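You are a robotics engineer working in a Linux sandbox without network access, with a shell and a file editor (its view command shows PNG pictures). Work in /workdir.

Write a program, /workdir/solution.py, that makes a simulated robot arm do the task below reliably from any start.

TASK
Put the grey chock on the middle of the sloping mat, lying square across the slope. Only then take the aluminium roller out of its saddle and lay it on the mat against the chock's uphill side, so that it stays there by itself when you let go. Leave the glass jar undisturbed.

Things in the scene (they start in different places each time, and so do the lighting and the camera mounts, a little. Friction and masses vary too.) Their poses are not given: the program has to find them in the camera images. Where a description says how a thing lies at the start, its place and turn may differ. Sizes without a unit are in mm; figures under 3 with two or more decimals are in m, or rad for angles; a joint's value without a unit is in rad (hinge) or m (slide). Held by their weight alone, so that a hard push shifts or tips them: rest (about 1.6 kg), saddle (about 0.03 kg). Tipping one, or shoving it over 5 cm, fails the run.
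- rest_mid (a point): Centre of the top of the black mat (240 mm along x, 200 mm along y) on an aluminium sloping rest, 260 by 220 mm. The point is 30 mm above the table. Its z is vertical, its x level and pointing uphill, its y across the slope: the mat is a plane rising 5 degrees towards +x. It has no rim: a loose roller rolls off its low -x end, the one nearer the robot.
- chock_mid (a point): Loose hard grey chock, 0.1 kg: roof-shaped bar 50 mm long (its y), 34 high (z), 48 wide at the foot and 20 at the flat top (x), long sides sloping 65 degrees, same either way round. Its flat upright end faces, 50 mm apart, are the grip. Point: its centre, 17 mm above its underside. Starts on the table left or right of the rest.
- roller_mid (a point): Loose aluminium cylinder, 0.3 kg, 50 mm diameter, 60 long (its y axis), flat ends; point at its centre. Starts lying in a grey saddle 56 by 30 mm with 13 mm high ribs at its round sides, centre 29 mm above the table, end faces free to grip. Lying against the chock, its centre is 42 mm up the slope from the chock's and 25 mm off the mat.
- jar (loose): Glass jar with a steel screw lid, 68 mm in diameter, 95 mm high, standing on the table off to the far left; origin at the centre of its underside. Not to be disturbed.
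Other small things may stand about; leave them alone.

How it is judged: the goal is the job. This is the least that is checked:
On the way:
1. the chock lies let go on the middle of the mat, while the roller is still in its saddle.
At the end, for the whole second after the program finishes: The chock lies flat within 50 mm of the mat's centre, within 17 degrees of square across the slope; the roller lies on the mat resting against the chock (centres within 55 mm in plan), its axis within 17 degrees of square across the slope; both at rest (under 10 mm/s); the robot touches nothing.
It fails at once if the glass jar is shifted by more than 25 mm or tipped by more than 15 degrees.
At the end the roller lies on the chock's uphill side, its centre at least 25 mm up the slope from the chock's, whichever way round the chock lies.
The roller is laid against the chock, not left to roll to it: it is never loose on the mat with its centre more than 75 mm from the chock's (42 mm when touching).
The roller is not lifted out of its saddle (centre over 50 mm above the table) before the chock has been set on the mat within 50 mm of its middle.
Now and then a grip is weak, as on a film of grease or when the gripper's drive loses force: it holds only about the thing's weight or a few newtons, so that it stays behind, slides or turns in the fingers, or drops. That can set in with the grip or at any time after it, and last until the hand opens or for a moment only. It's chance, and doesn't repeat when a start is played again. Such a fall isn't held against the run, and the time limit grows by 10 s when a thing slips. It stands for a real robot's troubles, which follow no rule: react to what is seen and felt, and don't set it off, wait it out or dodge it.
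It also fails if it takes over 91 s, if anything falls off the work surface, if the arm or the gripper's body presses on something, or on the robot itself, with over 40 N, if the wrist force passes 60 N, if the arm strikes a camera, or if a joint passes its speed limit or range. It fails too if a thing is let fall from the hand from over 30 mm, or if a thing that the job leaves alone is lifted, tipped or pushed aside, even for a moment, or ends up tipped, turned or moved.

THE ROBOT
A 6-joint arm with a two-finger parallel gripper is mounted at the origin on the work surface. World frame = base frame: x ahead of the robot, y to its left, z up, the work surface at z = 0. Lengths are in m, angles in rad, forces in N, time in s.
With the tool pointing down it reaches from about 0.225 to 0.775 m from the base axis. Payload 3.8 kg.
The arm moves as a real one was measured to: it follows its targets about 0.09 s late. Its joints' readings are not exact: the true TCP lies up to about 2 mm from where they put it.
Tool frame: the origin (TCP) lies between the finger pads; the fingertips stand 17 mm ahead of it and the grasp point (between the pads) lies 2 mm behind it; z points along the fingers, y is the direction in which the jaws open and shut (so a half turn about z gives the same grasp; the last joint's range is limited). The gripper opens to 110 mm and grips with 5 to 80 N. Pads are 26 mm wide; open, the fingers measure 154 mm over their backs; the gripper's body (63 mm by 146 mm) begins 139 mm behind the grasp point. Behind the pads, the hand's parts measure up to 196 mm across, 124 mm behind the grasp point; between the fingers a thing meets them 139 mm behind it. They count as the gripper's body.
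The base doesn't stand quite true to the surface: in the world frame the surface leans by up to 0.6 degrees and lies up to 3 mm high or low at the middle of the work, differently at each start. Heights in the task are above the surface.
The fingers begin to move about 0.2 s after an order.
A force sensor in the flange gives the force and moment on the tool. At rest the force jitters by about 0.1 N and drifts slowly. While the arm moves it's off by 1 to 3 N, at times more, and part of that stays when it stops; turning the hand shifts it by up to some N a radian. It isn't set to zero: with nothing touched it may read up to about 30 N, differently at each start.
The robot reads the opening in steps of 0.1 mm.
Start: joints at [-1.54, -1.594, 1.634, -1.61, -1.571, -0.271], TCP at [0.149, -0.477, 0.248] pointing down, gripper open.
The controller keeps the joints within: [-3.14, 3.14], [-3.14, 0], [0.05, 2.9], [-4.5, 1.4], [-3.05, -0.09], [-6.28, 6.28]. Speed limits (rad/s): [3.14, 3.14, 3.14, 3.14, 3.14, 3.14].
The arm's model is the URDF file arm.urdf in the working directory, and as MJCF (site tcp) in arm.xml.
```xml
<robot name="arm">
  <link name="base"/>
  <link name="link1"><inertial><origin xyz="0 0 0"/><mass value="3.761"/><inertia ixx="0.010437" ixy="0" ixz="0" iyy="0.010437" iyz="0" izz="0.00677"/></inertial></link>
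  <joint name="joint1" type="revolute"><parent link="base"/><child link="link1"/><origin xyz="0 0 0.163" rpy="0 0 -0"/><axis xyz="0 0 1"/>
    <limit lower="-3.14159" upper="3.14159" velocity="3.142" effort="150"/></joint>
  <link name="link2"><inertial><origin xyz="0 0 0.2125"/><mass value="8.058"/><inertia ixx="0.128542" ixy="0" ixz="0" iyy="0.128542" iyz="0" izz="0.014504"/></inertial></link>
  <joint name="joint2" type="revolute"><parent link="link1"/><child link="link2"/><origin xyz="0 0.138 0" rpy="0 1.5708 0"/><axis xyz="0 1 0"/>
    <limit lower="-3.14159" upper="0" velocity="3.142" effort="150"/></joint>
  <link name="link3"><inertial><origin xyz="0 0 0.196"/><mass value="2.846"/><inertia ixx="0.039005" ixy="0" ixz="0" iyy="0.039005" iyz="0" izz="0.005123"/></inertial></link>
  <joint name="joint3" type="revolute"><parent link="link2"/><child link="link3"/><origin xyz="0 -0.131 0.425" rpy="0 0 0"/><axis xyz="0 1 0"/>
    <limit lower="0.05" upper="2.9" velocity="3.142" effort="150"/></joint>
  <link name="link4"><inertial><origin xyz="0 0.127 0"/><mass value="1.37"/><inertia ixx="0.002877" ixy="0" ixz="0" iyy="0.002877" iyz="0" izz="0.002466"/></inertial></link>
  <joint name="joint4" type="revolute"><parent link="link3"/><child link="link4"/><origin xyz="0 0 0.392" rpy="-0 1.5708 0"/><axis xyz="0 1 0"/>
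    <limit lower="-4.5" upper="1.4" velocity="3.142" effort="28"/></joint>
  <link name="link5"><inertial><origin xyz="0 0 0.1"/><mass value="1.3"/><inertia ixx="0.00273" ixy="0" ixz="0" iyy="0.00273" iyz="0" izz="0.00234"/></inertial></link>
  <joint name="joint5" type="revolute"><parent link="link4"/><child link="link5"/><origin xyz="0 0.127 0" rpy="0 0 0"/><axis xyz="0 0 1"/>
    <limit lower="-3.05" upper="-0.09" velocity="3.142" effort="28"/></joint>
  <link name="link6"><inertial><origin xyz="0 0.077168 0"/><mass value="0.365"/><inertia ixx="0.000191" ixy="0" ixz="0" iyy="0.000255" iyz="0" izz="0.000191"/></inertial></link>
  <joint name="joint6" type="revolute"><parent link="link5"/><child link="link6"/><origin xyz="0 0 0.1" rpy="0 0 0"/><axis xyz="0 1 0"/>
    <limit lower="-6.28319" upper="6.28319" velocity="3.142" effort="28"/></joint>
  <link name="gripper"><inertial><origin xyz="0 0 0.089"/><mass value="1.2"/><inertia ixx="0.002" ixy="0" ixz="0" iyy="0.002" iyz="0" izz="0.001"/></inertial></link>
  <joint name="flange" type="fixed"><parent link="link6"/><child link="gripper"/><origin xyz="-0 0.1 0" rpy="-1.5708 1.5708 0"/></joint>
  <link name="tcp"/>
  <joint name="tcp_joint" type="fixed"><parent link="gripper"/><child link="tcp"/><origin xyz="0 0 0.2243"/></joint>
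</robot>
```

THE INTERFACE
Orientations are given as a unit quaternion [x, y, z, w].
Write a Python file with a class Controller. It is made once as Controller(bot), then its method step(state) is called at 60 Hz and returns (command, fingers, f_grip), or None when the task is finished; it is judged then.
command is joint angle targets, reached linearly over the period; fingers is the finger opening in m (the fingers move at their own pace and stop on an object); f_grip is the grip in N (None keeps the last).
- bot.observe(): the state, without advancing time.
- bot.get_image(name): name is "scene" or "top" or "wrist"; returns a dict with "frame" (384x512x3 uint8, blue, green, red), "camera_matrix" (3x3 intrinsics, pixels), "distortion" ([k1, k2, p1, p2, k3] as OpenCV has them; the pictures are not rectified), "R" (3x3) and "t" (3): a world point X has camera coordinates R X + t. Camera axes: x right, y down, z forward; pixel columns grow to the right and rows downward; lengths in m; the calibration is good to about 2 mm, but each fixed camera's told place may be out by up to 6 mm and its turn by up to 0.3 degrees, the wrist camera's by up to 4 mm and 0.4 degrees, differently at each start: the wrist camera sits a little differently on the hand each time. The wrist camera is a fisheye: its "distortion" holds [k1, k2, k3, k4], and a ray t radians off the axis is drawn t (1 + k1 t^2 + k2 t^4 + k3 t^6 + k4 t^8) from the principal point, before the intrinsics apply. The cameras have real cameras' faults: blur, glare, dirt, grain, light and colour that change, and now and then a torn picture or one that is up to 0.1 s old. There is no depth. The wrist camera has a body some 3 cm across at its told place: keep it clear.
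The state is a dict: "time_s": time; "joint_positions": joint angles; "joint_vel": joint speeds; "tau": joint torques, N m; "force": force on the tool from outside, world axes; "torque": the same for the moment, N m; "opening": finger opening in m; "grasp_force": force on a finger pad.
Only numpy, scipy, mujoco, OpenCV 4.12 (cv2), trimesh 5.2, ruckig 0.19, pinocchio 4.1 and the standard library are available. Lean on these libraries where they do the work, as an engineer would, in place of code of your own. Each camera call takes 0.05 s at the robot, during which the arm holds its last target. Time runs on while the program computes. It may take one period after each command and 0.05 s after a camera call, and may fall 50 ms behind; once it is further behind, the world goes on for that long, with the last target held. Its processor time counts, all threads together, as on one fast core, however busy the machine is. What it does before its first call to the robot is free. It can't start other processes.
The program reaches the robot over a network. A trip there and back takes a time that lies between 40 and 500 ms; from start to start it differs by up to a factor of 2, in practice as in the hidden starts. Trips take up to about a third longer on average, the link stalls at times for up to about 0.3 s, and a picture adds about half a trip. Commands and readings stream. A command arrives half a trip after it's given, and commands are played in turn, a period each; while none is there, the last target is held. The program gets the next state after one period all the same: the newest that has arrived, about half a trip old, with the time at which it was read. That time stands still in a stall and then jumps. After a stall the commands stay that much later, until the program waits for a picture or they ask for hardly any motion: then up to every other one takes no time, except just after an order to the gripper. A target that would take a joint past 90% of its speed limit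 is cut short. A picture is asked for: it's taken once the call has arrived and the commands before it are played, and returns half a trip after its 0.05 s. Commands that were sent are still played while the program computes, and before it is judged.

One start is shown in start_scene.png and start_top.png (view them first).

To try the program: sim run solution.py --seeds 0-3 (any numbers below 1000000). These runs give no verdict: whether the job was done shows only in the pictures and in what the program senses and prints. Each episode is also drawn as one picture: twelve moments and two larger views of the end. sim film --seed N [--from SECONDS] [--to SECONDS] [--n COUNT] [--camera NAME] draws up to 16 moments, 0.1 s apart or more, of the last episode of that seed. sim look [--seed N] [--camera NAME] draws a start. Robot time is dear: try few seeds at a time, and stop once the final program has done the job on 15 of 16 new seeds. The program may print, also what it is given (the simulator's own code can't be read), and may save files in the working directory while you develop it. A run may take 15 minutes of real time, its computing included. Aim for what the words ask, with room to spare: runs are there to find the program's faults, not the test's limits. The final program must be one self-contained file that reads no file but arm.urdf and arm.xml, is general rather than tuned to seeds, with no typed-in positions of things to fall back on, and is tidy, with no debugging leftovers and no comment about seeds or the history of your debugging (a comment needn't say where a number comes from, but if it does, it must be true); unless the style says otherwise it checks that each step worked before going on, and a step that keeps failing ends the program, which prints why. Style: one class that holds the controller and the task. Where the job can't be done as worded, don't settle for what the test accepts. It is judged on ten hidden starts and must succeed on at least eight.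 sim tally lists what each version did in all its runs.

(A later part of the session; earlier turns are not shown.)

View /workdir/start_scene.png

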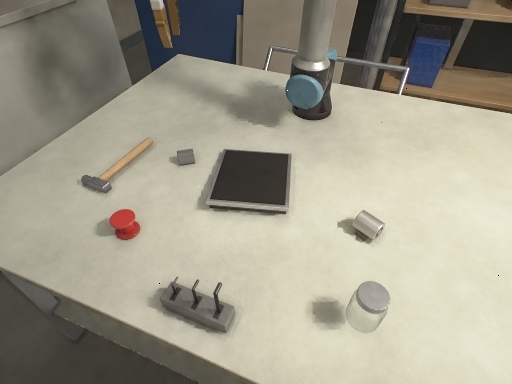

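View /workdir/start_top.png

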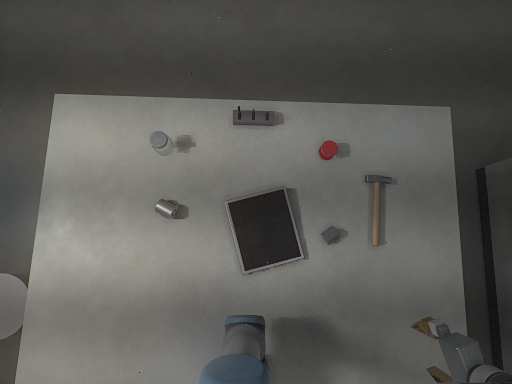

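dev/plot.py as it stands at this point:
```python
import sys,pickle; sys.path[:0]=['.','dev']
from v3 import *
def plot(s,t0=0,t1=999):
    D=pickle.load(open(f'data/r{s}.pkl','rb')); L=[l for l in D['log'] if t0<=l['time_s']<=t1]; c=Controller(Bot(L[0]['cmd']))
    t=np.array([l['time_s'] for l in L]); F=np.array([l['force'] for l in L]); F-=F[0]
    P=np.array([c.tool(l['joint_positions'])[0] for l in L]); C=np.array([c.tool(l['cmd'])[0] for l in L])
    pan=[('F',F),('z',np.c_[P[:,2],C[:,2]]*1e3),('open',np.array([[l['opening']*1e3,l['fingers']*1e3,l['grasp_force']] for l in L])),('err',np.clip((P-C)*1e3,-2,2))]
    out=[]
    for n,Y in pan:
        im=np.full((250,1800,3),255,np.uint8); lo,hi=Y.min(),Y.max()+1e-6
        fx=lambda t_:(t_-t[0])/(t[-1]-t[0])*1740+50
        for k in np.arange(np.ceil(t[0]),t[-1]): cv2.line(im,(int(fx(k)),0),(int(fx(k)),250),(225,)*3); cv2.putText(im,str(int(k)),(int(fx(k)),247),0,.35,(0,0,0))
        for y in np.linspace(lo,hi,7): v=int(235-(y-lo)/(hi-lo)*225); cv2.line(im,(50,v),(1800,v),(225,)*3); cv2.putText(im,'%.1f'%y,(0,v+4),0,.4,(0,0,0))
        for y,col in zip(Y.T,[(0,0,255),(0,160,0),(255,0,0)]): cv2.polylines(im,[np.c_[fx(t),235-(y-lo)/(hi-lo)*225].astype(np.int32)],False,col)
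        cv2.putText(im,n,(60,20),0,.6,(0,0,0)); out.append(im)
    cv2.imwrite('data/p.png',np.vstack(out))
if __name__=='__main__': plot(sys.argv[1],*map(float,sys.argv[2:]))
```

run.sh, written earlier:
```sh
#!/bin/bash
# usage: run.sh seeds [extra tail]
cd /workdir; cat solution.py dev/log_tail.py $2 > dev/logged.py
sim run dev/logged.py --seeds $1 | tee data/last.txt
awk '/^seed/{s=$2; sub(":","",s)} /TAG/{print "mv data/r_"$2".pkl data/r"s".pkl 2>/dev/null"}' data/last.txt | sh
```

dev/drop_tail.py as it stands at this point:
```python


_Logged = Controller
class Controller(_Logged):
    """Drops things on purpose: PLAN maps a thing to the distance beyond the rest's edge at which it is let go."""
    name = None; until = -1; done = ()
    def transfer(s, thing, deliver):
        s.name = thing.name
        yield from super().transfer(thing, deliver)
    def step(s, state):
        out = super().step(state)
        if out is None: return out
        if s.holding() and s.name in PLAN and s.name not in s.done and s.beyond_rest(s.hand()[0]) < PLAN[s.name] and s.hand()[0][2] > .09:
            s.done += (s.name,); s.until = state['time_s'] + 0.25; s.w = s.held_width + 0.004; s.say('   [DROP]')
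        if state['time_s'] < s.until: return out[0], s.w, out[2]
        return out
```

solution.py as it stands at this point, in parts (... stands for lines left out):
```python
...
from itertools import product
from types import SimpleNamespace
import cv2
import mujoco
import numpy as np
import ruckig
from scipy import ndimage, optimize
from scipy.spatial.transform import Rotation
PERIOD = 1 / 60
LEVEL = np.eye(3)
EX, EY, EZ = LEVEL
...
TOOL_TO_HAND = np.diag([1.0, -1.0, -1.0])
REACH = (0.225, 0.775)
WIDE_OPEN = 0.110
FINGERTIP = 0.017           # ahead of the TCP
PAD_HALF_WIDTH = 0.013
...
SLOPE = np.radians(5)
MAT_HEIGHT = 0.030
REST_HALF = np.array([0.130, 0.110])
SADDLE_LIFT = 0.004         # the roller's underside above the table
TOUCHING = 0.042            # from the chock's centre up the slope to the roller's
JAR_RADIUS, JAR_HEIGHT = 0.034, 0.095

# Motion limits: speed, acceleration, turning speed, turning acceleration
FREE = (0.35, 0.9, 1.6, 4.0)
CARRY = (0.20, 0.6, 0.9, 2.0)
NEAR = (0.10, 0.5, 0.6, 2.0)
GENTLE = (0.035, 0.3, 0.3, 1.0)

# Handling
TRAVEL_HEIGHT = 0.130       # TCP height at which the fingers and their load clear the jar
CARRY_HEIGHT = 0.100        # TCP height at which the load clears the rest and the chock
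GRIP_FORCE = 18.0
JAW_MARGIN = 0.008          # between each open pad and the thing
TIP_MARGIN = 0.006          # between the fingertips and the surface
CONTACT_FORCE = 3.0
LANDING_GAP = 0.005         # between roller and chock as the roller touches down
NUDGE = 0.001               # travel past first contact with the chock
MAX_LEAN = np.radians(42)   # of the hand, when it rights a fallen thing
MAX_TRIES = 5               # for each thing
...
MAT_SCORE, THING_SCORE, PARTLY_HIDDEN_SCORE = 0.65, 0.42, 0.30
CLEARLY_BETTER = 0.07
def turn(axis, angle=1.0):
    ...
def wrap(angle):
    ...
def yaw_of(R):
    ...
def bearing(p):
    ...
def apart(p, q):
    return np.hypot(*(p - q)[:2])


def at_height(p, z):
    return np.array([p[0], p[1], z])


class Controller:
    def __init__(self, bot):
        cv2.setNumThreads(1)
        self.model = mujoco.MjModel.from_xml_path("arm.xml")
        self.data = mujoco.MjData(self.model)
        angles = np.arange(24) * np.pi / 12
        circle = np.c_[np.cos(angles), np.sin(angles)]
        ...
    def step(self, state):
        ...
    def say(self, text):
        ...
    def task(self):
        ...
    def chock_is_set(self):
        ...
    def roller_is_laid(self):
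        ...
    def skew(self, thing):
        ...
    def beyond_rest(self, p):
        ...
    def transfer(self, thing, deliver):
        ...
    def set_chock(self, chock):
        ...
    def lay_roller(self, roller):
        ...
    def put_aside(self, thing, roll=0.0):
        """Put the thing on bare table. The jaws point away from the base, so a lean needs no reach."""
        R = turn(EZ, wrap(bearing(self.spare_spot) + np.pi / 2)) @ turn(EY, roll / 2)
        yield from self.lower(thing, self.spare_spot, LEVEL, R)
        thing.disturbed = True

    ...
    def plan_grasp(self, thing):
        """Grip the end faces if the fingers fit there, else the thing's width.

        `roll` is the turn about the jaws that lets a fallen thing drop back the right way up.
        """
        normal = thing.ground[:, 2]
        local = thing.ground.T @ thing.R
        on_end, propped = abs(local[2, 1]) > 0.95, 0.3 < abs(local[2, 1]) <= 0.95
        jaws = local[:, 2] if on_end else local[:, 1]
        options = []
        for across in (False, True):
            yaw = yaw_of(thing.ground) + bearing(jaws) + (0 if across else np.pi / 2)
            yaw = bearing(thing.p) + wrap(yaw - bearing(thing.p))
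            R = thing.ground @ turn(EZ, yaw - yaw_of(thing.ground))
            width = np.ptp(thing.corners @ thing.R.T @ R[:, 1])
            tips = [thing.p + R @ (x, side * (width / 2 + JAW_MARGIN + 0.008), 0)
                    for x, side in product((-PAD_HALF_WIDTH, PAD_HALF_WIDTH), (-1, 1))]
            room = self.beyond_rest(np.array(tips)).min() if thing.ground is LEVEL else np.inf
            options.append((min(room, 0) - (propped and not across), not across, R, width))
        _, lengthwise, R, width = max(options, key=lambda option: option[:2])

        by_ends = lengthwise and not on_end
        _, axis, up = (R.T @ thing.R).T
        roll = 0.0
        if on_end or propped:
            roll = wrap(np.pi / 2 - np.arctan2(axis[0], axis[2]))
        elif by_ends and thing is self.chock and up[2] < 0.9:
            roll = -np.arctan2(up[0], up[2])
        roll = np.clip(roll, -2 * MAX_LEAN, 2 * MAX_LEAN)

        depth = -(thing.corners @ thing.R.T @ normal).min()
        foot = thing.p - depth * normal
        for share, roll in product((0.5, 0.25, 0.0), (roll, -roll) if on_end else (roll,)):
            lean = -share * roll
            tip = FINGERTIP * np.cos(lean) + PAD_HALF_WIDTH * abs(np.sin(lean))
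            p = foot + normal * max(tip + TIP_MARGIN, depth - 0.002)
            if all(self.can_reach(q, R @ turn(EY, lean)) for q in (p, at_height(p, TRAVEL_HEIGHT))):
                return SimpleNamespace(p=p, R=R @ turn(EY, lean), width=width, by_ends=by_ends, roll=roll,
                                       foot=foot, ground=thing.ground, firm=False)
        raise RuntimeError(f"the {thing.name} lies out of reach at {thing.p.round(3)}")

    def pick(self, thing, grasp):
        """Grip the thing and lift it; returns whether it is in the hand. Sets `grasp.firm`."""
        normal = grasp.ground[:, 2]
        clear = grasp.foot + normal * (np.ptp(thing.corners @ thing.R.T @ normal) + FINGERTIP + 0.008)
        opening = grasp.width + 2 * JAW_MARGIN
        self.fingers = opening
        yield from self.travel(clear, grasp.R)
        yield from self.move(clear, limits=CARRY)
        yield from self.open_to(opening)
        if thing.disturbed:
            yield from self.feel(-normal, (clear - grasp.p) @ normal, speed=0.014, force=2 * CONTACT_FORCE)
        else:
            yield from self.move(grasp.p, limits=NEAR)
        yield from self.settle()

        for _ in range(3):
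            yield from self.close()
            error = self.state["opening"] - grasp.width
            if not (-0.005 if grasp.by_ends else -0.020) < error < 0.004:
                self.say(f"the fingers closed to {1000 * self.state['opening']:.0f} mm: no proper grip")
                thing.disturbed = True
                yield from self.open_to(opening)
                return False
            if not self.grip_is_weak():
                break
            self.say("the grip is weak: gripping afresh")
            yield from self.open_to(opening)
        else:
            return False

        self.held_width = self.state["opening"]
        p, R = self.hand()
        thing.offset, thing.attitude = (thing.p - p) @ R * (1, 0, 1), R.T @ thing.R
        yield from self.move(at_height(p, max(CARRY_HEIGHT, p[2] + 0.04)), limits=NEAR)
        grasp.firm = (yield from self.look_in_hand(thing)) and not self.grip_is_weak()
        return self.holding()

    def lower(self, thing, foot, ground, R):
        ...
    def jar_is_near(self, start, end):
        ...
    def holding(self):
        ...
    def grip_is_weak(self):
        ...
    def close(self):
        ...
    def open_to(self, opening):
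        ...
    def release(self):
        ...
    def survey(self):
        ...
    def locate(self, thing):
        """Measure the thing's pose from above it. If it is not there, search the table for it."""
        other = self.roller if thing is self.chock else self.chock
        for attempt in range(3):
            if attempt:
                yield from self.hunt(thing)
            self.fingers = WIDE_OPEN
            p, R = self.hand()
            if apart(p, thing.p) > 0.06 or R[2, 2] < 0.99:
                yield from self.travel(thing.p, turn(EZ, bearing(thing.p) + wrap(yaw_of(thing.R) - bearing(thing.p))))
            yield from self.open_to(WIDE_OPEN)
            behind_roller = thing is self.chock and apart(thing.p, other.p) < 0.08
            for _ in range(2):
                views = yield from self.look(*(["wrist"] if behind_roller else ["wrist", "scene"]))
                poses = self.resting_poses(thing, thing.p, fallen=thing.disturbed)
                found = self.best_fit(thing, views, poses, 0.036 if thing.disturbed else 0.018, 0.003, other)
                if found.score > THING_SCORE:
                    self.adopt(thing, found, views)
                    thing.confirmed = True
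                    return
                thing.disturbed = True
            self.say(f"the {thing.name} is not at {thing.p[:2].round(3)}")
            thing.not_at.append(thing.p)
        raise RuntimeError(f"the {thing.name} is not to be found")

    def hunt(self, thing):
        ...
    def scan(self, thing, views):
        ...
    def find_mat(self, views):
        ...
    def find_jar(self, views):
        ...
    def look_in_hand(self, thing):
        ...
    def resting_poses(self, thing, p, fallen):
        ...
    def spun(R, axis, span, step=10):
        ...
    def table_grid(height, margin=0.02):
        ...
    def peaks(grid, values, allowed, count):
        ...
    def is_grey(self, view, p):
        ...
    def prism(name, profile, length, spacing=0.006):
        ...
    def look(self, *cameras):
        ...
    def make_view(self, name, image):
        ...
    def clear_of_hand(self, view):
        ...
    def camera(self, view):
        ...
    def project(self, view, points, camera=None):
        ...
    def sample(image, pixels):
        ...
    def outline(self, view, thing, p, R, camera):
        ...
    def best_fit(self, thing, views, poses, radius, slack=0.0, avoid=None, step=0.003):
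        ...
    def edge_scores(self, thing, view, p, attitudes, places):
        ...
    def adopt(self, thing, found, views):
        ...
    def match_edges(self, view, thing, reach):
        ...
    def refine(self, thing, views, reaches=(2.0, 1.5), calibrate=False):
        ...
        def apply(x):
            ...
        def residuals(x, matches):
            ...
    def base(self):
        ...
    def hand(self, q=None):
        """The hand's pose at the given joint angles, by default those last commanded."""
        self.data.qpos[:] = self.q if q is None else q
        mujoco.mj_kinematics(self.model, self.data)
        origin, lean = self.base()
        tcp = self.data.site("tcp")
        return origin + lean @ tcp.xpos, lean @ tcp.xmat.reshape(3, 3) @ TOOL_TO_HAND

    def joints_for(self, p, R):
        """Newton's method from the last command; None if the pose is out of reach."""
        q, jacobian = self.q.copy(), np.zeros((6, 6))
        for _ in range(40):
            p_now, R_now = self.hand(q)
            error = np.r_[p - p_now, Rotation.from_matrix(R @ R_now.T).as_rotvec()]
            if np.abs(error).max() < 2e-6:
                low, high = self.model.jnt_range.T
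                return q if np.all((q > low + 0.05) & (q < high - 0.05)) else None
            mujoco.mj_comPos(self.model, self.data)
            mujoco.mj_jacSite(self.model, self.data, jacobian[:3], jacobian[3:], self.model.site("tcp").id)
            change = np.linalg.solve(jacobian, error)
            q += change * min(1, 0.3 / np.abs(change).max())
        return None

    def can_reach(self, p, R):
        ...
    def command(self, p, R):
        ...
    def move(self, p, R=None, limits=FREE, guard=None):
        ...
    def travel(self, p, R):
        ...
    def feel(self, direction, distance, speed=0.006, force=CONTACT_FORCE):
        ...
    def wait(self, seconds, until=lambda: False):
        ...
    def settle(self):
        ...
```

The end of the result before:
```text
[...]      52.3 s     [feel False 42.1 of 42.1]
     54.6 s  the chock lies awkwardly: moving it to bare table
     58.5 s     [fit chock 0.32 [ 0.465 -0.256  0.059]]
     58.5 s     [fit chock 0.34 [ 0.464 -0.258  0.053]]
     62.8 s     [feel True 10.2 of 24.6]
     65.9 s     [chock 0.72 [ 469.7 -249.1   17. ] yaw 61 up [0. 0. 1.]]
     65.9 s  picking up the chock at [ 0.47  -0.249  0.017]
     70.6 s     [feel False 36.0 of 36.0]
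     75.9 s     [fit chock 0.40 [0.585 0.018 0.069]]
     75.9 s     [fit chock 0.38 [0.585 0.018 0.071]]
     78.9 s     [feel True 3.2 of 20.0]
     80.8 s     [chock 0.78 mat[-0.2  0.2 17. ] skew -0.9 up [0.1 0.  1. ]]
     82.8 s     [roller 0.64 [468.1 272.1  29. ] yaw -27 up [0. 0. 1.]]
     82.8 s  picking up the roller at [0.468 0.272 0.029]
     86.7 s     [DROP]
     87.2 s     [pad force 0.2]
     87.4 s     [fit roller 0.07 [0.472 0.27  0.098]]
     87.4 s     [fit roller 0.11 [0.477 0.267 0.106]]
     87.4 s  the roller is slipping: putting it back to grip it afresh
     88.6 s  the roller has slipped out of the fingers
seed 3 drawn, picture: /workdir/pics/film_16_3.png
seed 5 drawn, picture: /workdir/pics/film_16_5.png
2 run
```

```bash
cd /workdir; sim film --seed 3 --from 14.3 --to 15.5 --n 12 --camera wrist; sim film --seed 3 --from 30.0 --to 32.4 --n 12 --camera scene; python dev/plot.py 3 12 34
```

```text
picture: /workdir/pics/part_1_3.png
picture: /workdir/pics/part_2_3.png
Traceback (most recent call last):
  File "/workdir/dev/plot.py", line 17, in <module>
    if __name__=='__main__': plot(sys.argv[1],*map(float,sys.argv[2:]))
                             ~~~~^^^^^^^^^^^^^^^^^^^^^^^^^^^^^^^^^^^^^^
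  File "/workdir/dev/plot.py", line 6, in plot
    P=np.array([c.tool(l['joint_positions'])[0] for l in L]); C=np.array([c.tool(l['cmd'])[0] for l in L])
                ^^^^^^
AttributeError: 'Controller' object has no attribute 'tool'
```

View /workdir/pics/part_1_3.png

```bash
cd /workdir; sed -i 's/c\.tool(/c.hand(/g' dev/plot.py; python dev/plot.py 3 12 49
```

View /workdir/data/p.png

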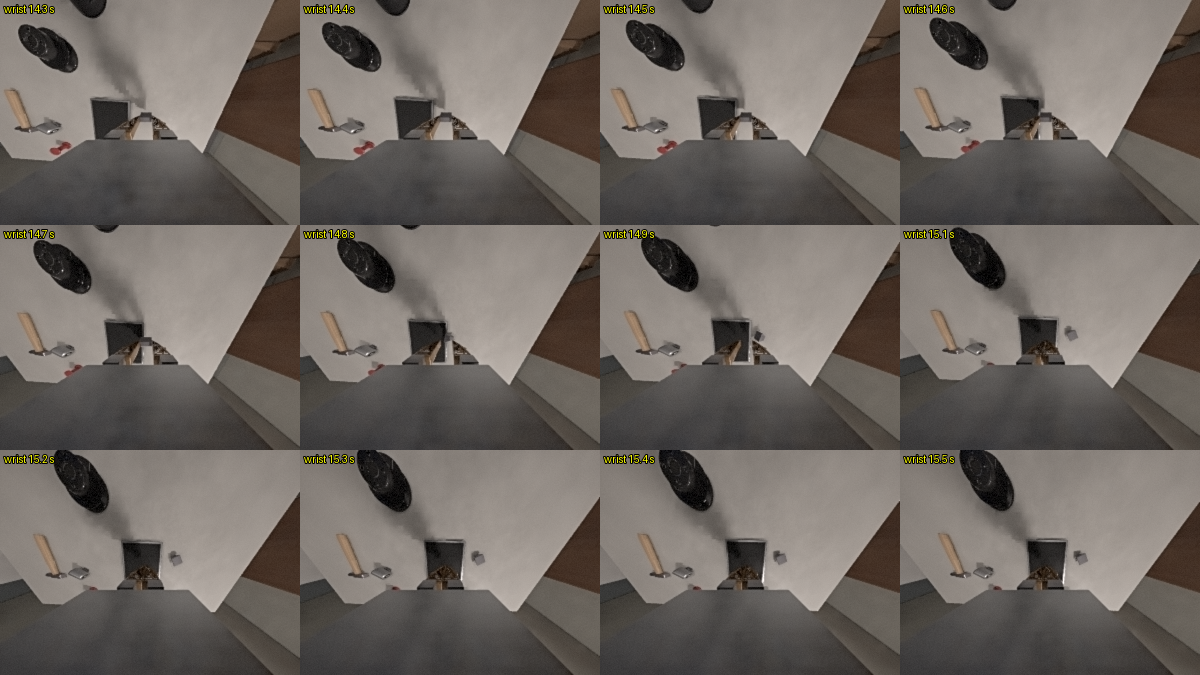

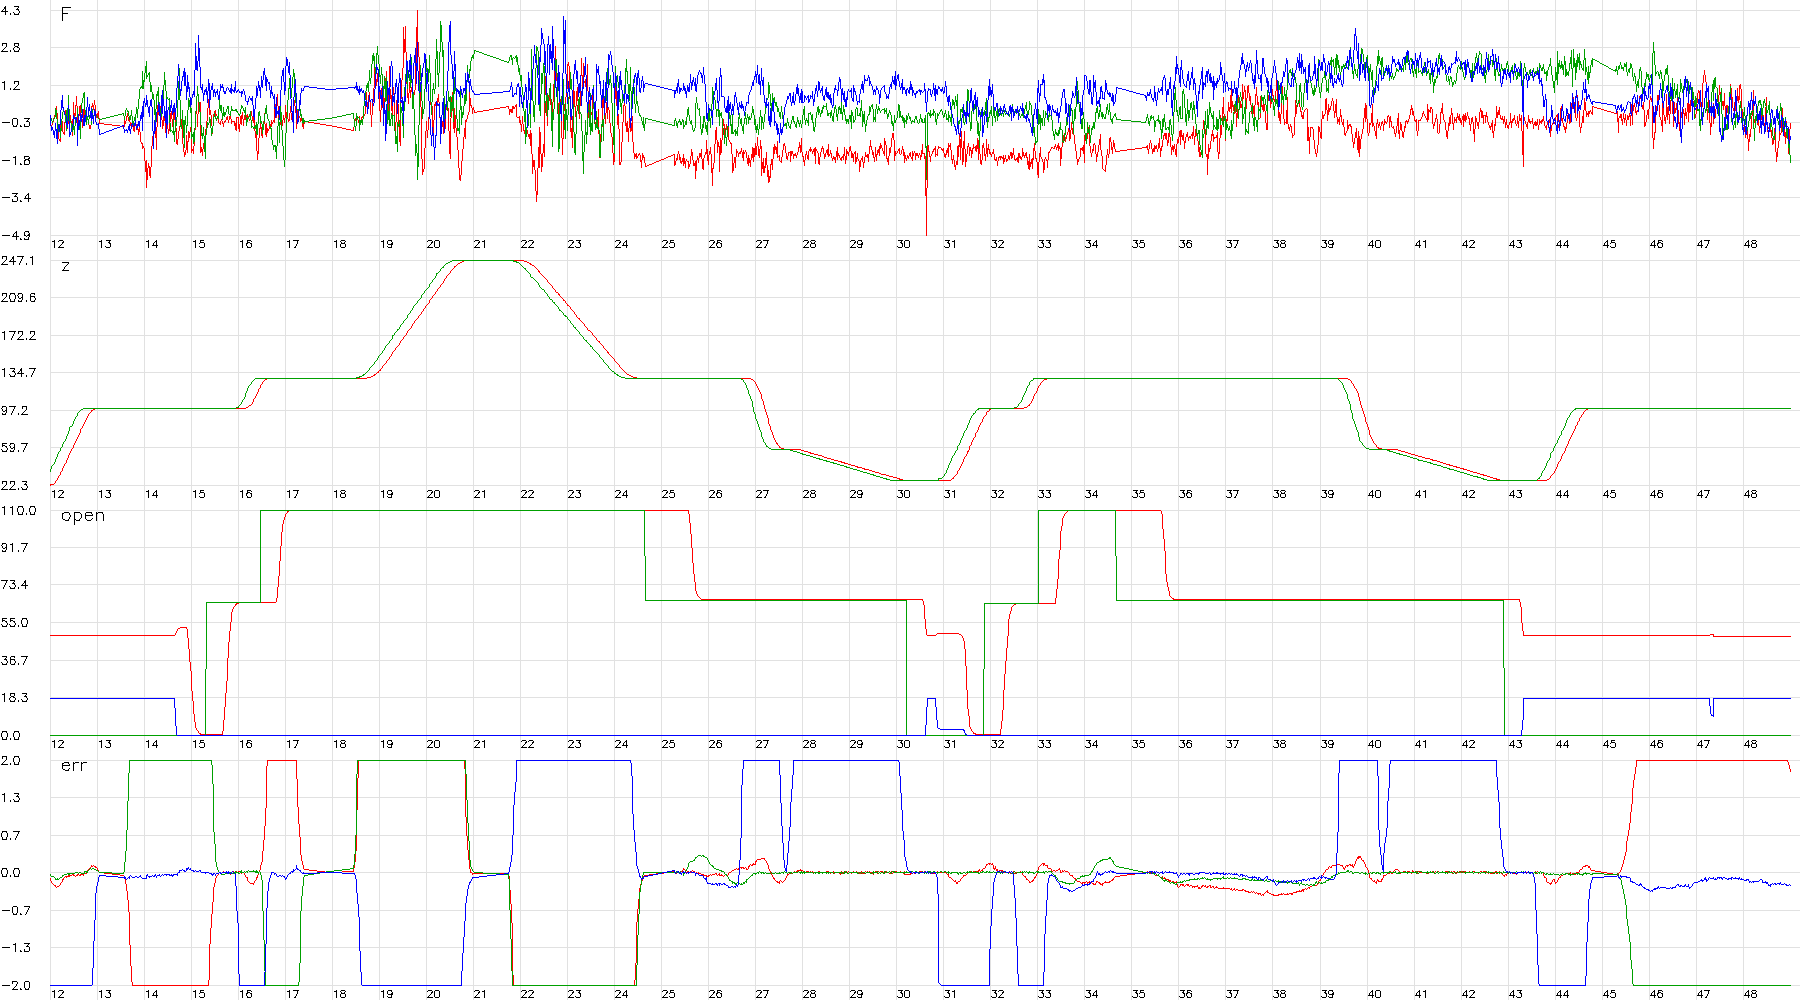

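```bash
cd /workdir; python - <<'E'
s=open('solution.py').read()
def rep(a,b):
    global s
    assert s.count(a)==1,(s.count(a),a)
    s=s.replace(a,b)
rep("""FREE = (0.35, 0.9, 1.6, 4.0)
CARRY = (0.20, 0.6, 0.9, 2.0)
NEAR = (0.10, 0.5, 0.6, 2.0)
GENTLE = (0.035, 0.3, 0.3, 1.0)
""","""FREE = (0.40, 1.0, 1.8, 4.0)
CARRY = (0.20, 0.6, 1.2, 2.5)
NEAR = (0.10, 0.5, 0.6, 2.0)
GENTLE = (0.035, 0.3, 0.3, 1.0)
JOINT_SPEED = 2.3
""")
rep("""        R = turn(EZ, wrap(bearing(self.spare_spot) + np.pi / 2)) @ turn(EY, roll / 2)
""","""        R = turn(EZ, self.hand_yaw(bearing(self.spare_spot) + np.pi / 2, self.spare_spot)) @ turn(EY, roll / 2)
""")
rep("""            yaw = yaw_of(thing.ground) + bearing(jaws) + (0 if across else np.pi / 2)
            yaw = bearing(thing.p) + wrap(yaw - bearing(thing.p))
""","""            yaw = self.hand_yaw(yaw_of(thing.ground) + bearing(jaws) + (0 if across else np.pi / 2), thing.p)
""")
rep("turn(EZ, bearing(thing.p) + wrap(yaw_of(thing.R) - bearing(thing.p))))","turn(EZ, self.hand_yaw(yaw_of(thing.R), thing.p)))")
rep('''    def pick(self''','''    def hand_yaw(self, yaw, p):
        """Of the two yaws that line the jaws up alike at p, the one with the camera towards the base.

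        If it is sideways in both, the one that is nearer the hand's present yaw.
        """
        options = bearing(p) + wrap(yaw - bearing(p)) + np.array([0, -np.pi, np.pi])
        options = options[np.abs(options - bearing(p)) < np.radians(100)]
        return options[np.abs(options - yaw_of(self.hand()[1])).argmin()]

    def pick(self''')
rep("""        if thing.disturbed:
            yield from self.feel(-normal, (clear - grasp.p) @ normal, speed=0.014, force=2 * CONTACT_FORCE)
        else:
            yield from self.move(grasp.p, limits=NEAR)
""","""        blocked = False
        if thing.disturbed:                                  # feel past its top, and all the way beside the rest
            way = (clear - grasp.p) @ normal if abs(self.beyond_rest(thing.p)) < 0.08 else 0.014
            blocked = yield from self.feel(-normal, way, speed=0.014, force=2 * CONTACT_FORCE)
        if not blocked:
            yield from self.move(grasp.p, limits=NEAR)
""")
a=s.index("    def joints_for"); b=s.index("    def feel")
s=s[:a]+'''    def joints_for(self, p, R, q):
        """Newton's method from nearby joint angles q; None if the pose is out of reach."""
        q, jacobian = q.copy(), np.zeros((6, 6))
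        for _ in range(20):
            p_now, R_now = self.hand(q)
            error = np.r_[p - p_now, Rotation.from_matrix(R @ R_now.T).as_rotvec()]
            if np.abs(error).max() < 2e-6:
                low, high = self.model.jnt_range.T
                return q if np.all((q > low + 0.05) & (q < high - 0.05)) else None
            mujoco.mj_comPos(self.model, self.data)
            mujoco.mj_jacSite(self.model, self.data, jacobian[:3], jacobian[3:], self.model.site("tcp").id)
            q += np.linalg.solve(jacobian, error)
        return None

    def can_reach(self, p, R):
        """Whether the hand can go straight to the pose, and the elbow is still well bent there."""
        q = self.q
        for pose in np.linspace(pack(*self.hand()), pack(p, R), 10):
            q = self.joints_for(*unpack(pose), q)
            if q is None:
                return False
        return q[2] > 0.4

    def command(self, p, R):
        q = self.joints_for(p, R, self.q)
        if q is None:
            raise RuntimeError(f"the arm cannot reach {p.round(3)}")
        self.q = q

    def move(self, p, R=None, limits=FREE, guard=None):
        """Go in a straight line, slowing if a joint gets fast. With `guard`, stop on a push from that direction."""
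        p0, R0 = self.hand()
        speed, acceleration, spin, spin_acceleration = limits
        goal = ruckig.InputParameter(6)
        goal.current_position = pack(p0, R0)
        goal.target_position = pack(p, R0 if R is None else R)
        goal.max_velocity = [speed] * 3 + [spin] + [min(spin, 1.0)] * 2
        goal.max_acceleration = [acceleration] * 3 + [spin_acceleration] * 3
        goal.max_jerk = [10 * limit for limit in goal.max_acceleration]
        goal.synchronization = ruckig.Synchronization.Phase
        path = ruckig.Trajectory(6)
        ruckig.Ruckig(6).calculate(goal, path)
        untouched, t, pace = self.state["force"], 0.0, 1.0
        while t < path.duration:
            if guard is not None and (self.state["force"] - untouched) @ guard > 3 * CONTACT_FORCE:
                yield from self.move(self.hand(self.state["joint_positions"])[0] + 0.003 * guard, limits=NEAR)
                return
            t, before = min(t + pace * PERIOD, path.duration), self.q
            self.command(*unpack(path.at_time(t)[0]))
            pace = min(1.0, pace * JOINT_SPEED * PERIOD / (np.abs(self.q - before).max() + 1e-9))
            yield

    def travel(self, p, R):
        """Go to above p, clear of everything on the table and keeping away from the base."""
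        start = self.hand()[0]
        goal = at_height(p, max(p[2], TRAVEL_HEIGHT))
        if min(np.hypot(*point[:2]) for point in np.linspace(start, goal, 20)[1:-1]) < REACH[0]:
            middle = turn(EZ, (bearing(start) + bearing(goal)) / 2)
            yield from self.move(at_height(middle @ EX * np.mean(REACH), TRAVEL_HEIGHT), middle)
        yield from self.move(goal, R)

'''+s[b:]
rep('''class Controller:''','''def pack(p, R):
    """A pose as x, y, z, yaw, pitch, roll."""
    return np.r_[p, Rotation.from_matrix(R).as_euler("ZYX")]


def unpack(pose):
    return np.array(pose[:3]), Rotation.from_euler("ZYX", pose[3:]).as_matrix()


class Controller:''')
open('solution.py','w').write(s)
E
sed -i "s/s.until = state\['time_s'\] + 0.25; s.w = s.held_width + 0.004/s.until = state['time_s'] + 0.16; s.w = s.held_width + 0.004/" dev/drop_tail.py
(cat dev/drop_tail.py; echo "PLAN={'roller':{3:0.14,5:0.05,6:-0.01}[S]}") > dev/t0.py
for s in 3 5 6; do (echo; echo "S=$s"; cat dev/t0.py) > dev/t.py; dev/run.sh $s dev/t.py | awk '/DROP/{f=1} f||/seed|peaks/'; done
```

```text
seed 3: ran (56.15 s, 1.37 s of it while the program computed)
  peaks (forces smoothed over 0.04 s; joint_speed as a share of its limit): {'wrist_N': 17.61, 'joint_speed': 0.73}
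     29.3 s     [DROP]
     29.6 s     [pad force 7.8]
     30.8 s  the roller has slipped out of the fingers
     33.2 s     [fit roller 0.35 [ 0.561 -0.128  0.025]]
     33.7 s     [fit roller 0.35 [ 0.561 -0.128  0.025]]
     33.7 s  the roller is not at [ 0.594 -0.104]
     36.6 s     [roller 0.63 [ 546.1 -126.4   29. ] yaw -10 up [0. 0. 1.]]
     39.6 s     [roller 0.66 [ 543.7 -126.9   25. ] yaw -11 up [0. 0. 1.]]
     39.6 s  picking up the roller at [ 0.544 -0.127  0.025]
     42.5 s     [feel False 14.0 of 14.0]
     45.4 s     [fit roller 0.40 [ 0.544 -0.127  0.098]]
     45.4 s     [fit roller 0.36 [ 0.544 -0.127  0.098]]
     47.7 s     [fit roller 0.43 [0.576 0.076 0.091]]
     51.2 s     [feel True 4.8 of 20.0]
     51.3 s     [chock 0.52 mat[-1.2  0.8 17. ] skew 1.8 up [ 0.1 -0.   1. ]]
     51.3 s  closing a gap of 6.8 mm to the chock
     54.0 s     [chock 0.64 mat[-3.2  0.7 17. ] skew 0.8 up [ 0.1 -0.   1. ]]
     54.3 s     [roller 0.73 mat[39.4  1.2 25. ] skew 1.2 up [ 0.1 -0.   1. ]]
     54.3 s  done: the roller rests against the chock
    TAG 01008
seed 3 drawn, picture: /workdir/pics/film_17_3.png
1 run
seed 5: ran (40.18 s, 1.57 s of it while the program computed)
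  peaks (forces smoothed over 0.04 s; joint_speed as a share of its limit): {'wrist_N': 15.77, 'joint_speed': 0.73}
     28.4 s     [DROP]
     28.7 s     [pad force 6.6]
     29.5 s  the roller has slipped out of the fingers
     31.3 s     [chock 0.69 mat[-2.8 -0.1 17. ] skew 0.2 up [ 0.1 -0.   1. ]]
     32.9 s     [fit roller 0.35 [0.548 0.098 0.051]]
     33.4 s     [fit roller 0.37 [0.526 0.097 0.025]]
     33.4 s  the roller is not at [0.562 0.118]
     38.1 s  giving up: the roller is not to be seen within reach
    TAG 00451
seed 5 drawn, picture: /workdir/pics/film_18_5.png
1 run
seed 6: ran (46.66 s, 2.14 s of it while the program computed)
  peaks (forces smoothed over 0.04 s; joint_speed as a share of its limit): {'wrist_N': 13.75, 'joint_speed': 0.73}
     30.5 s     [DROP]
     30.8 s     [pad force 9.2]
     31.2 s  the roller has slipped out of the fingers
     33.0 s     [fit chock 0.42 [0.646 0.082 0.047]]
     33.3 s     [fit chock 0.37 [0.649 0.082 0.047]]
     33.3 s  the chock is not at [0.648 0.085]
     35.9 s     [chock 0.72 mat[-2.5 -2.5 17. ] skew 1.7 up [ 0.1 -0.   1. ]]
     39.1 s     [chock 0.55 mat[-1.5 -2.2 17. ] skew 1.5 up [ 0.1 -0.   1. ]]
     39.4 s     [fit roller 0.28 [0.632 0.16  0.053]]
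     39.8 s     [fit roller 0.26 [0.632 0.16  0.053]]
     39.8 s  the roller is not at [0.668 0.121]
     44.4 s  giving up: the roller is not to be seen within reach
    TAG 18821
seed 6 drawn, picture: /workdir/pics/film_19_6.png
1 run
```

View /workdir/pics/film_18_5.png

View /workdir/pics/film_19_6.png

```bash
cd /workdir; sim film --seed 6 --from 30.8 --to 34.5 --n 12 --camera scene;  sim film --seed 5 --from 28.7 --to 33 --n 12 --camera scene
```

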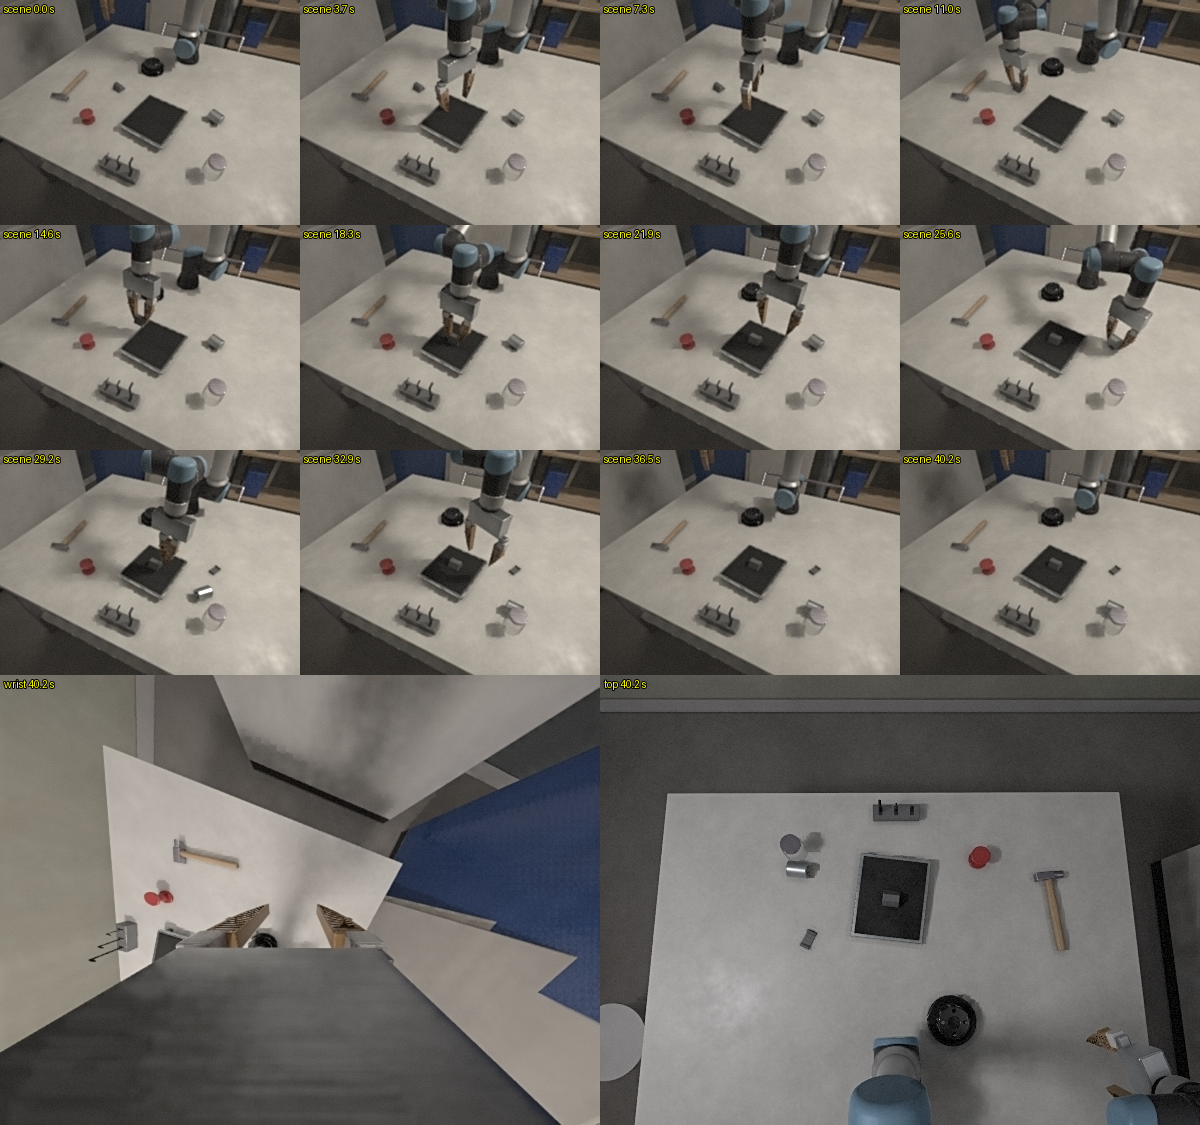

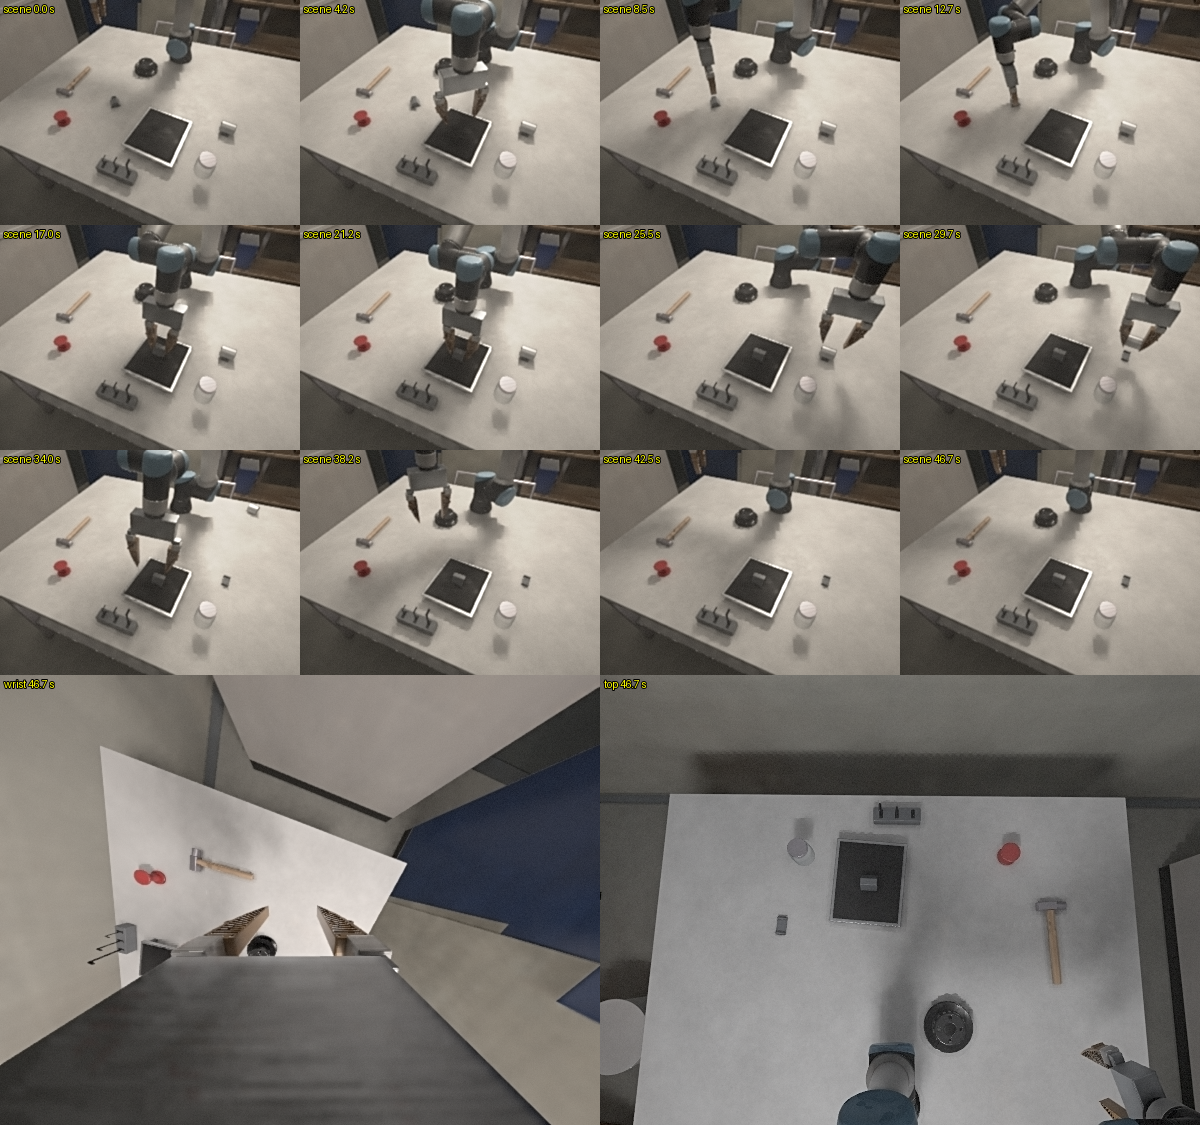

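```text
picture: /workdir/pics/part_3_6.png
picture: /workdir/pics/part_4_5.png
```

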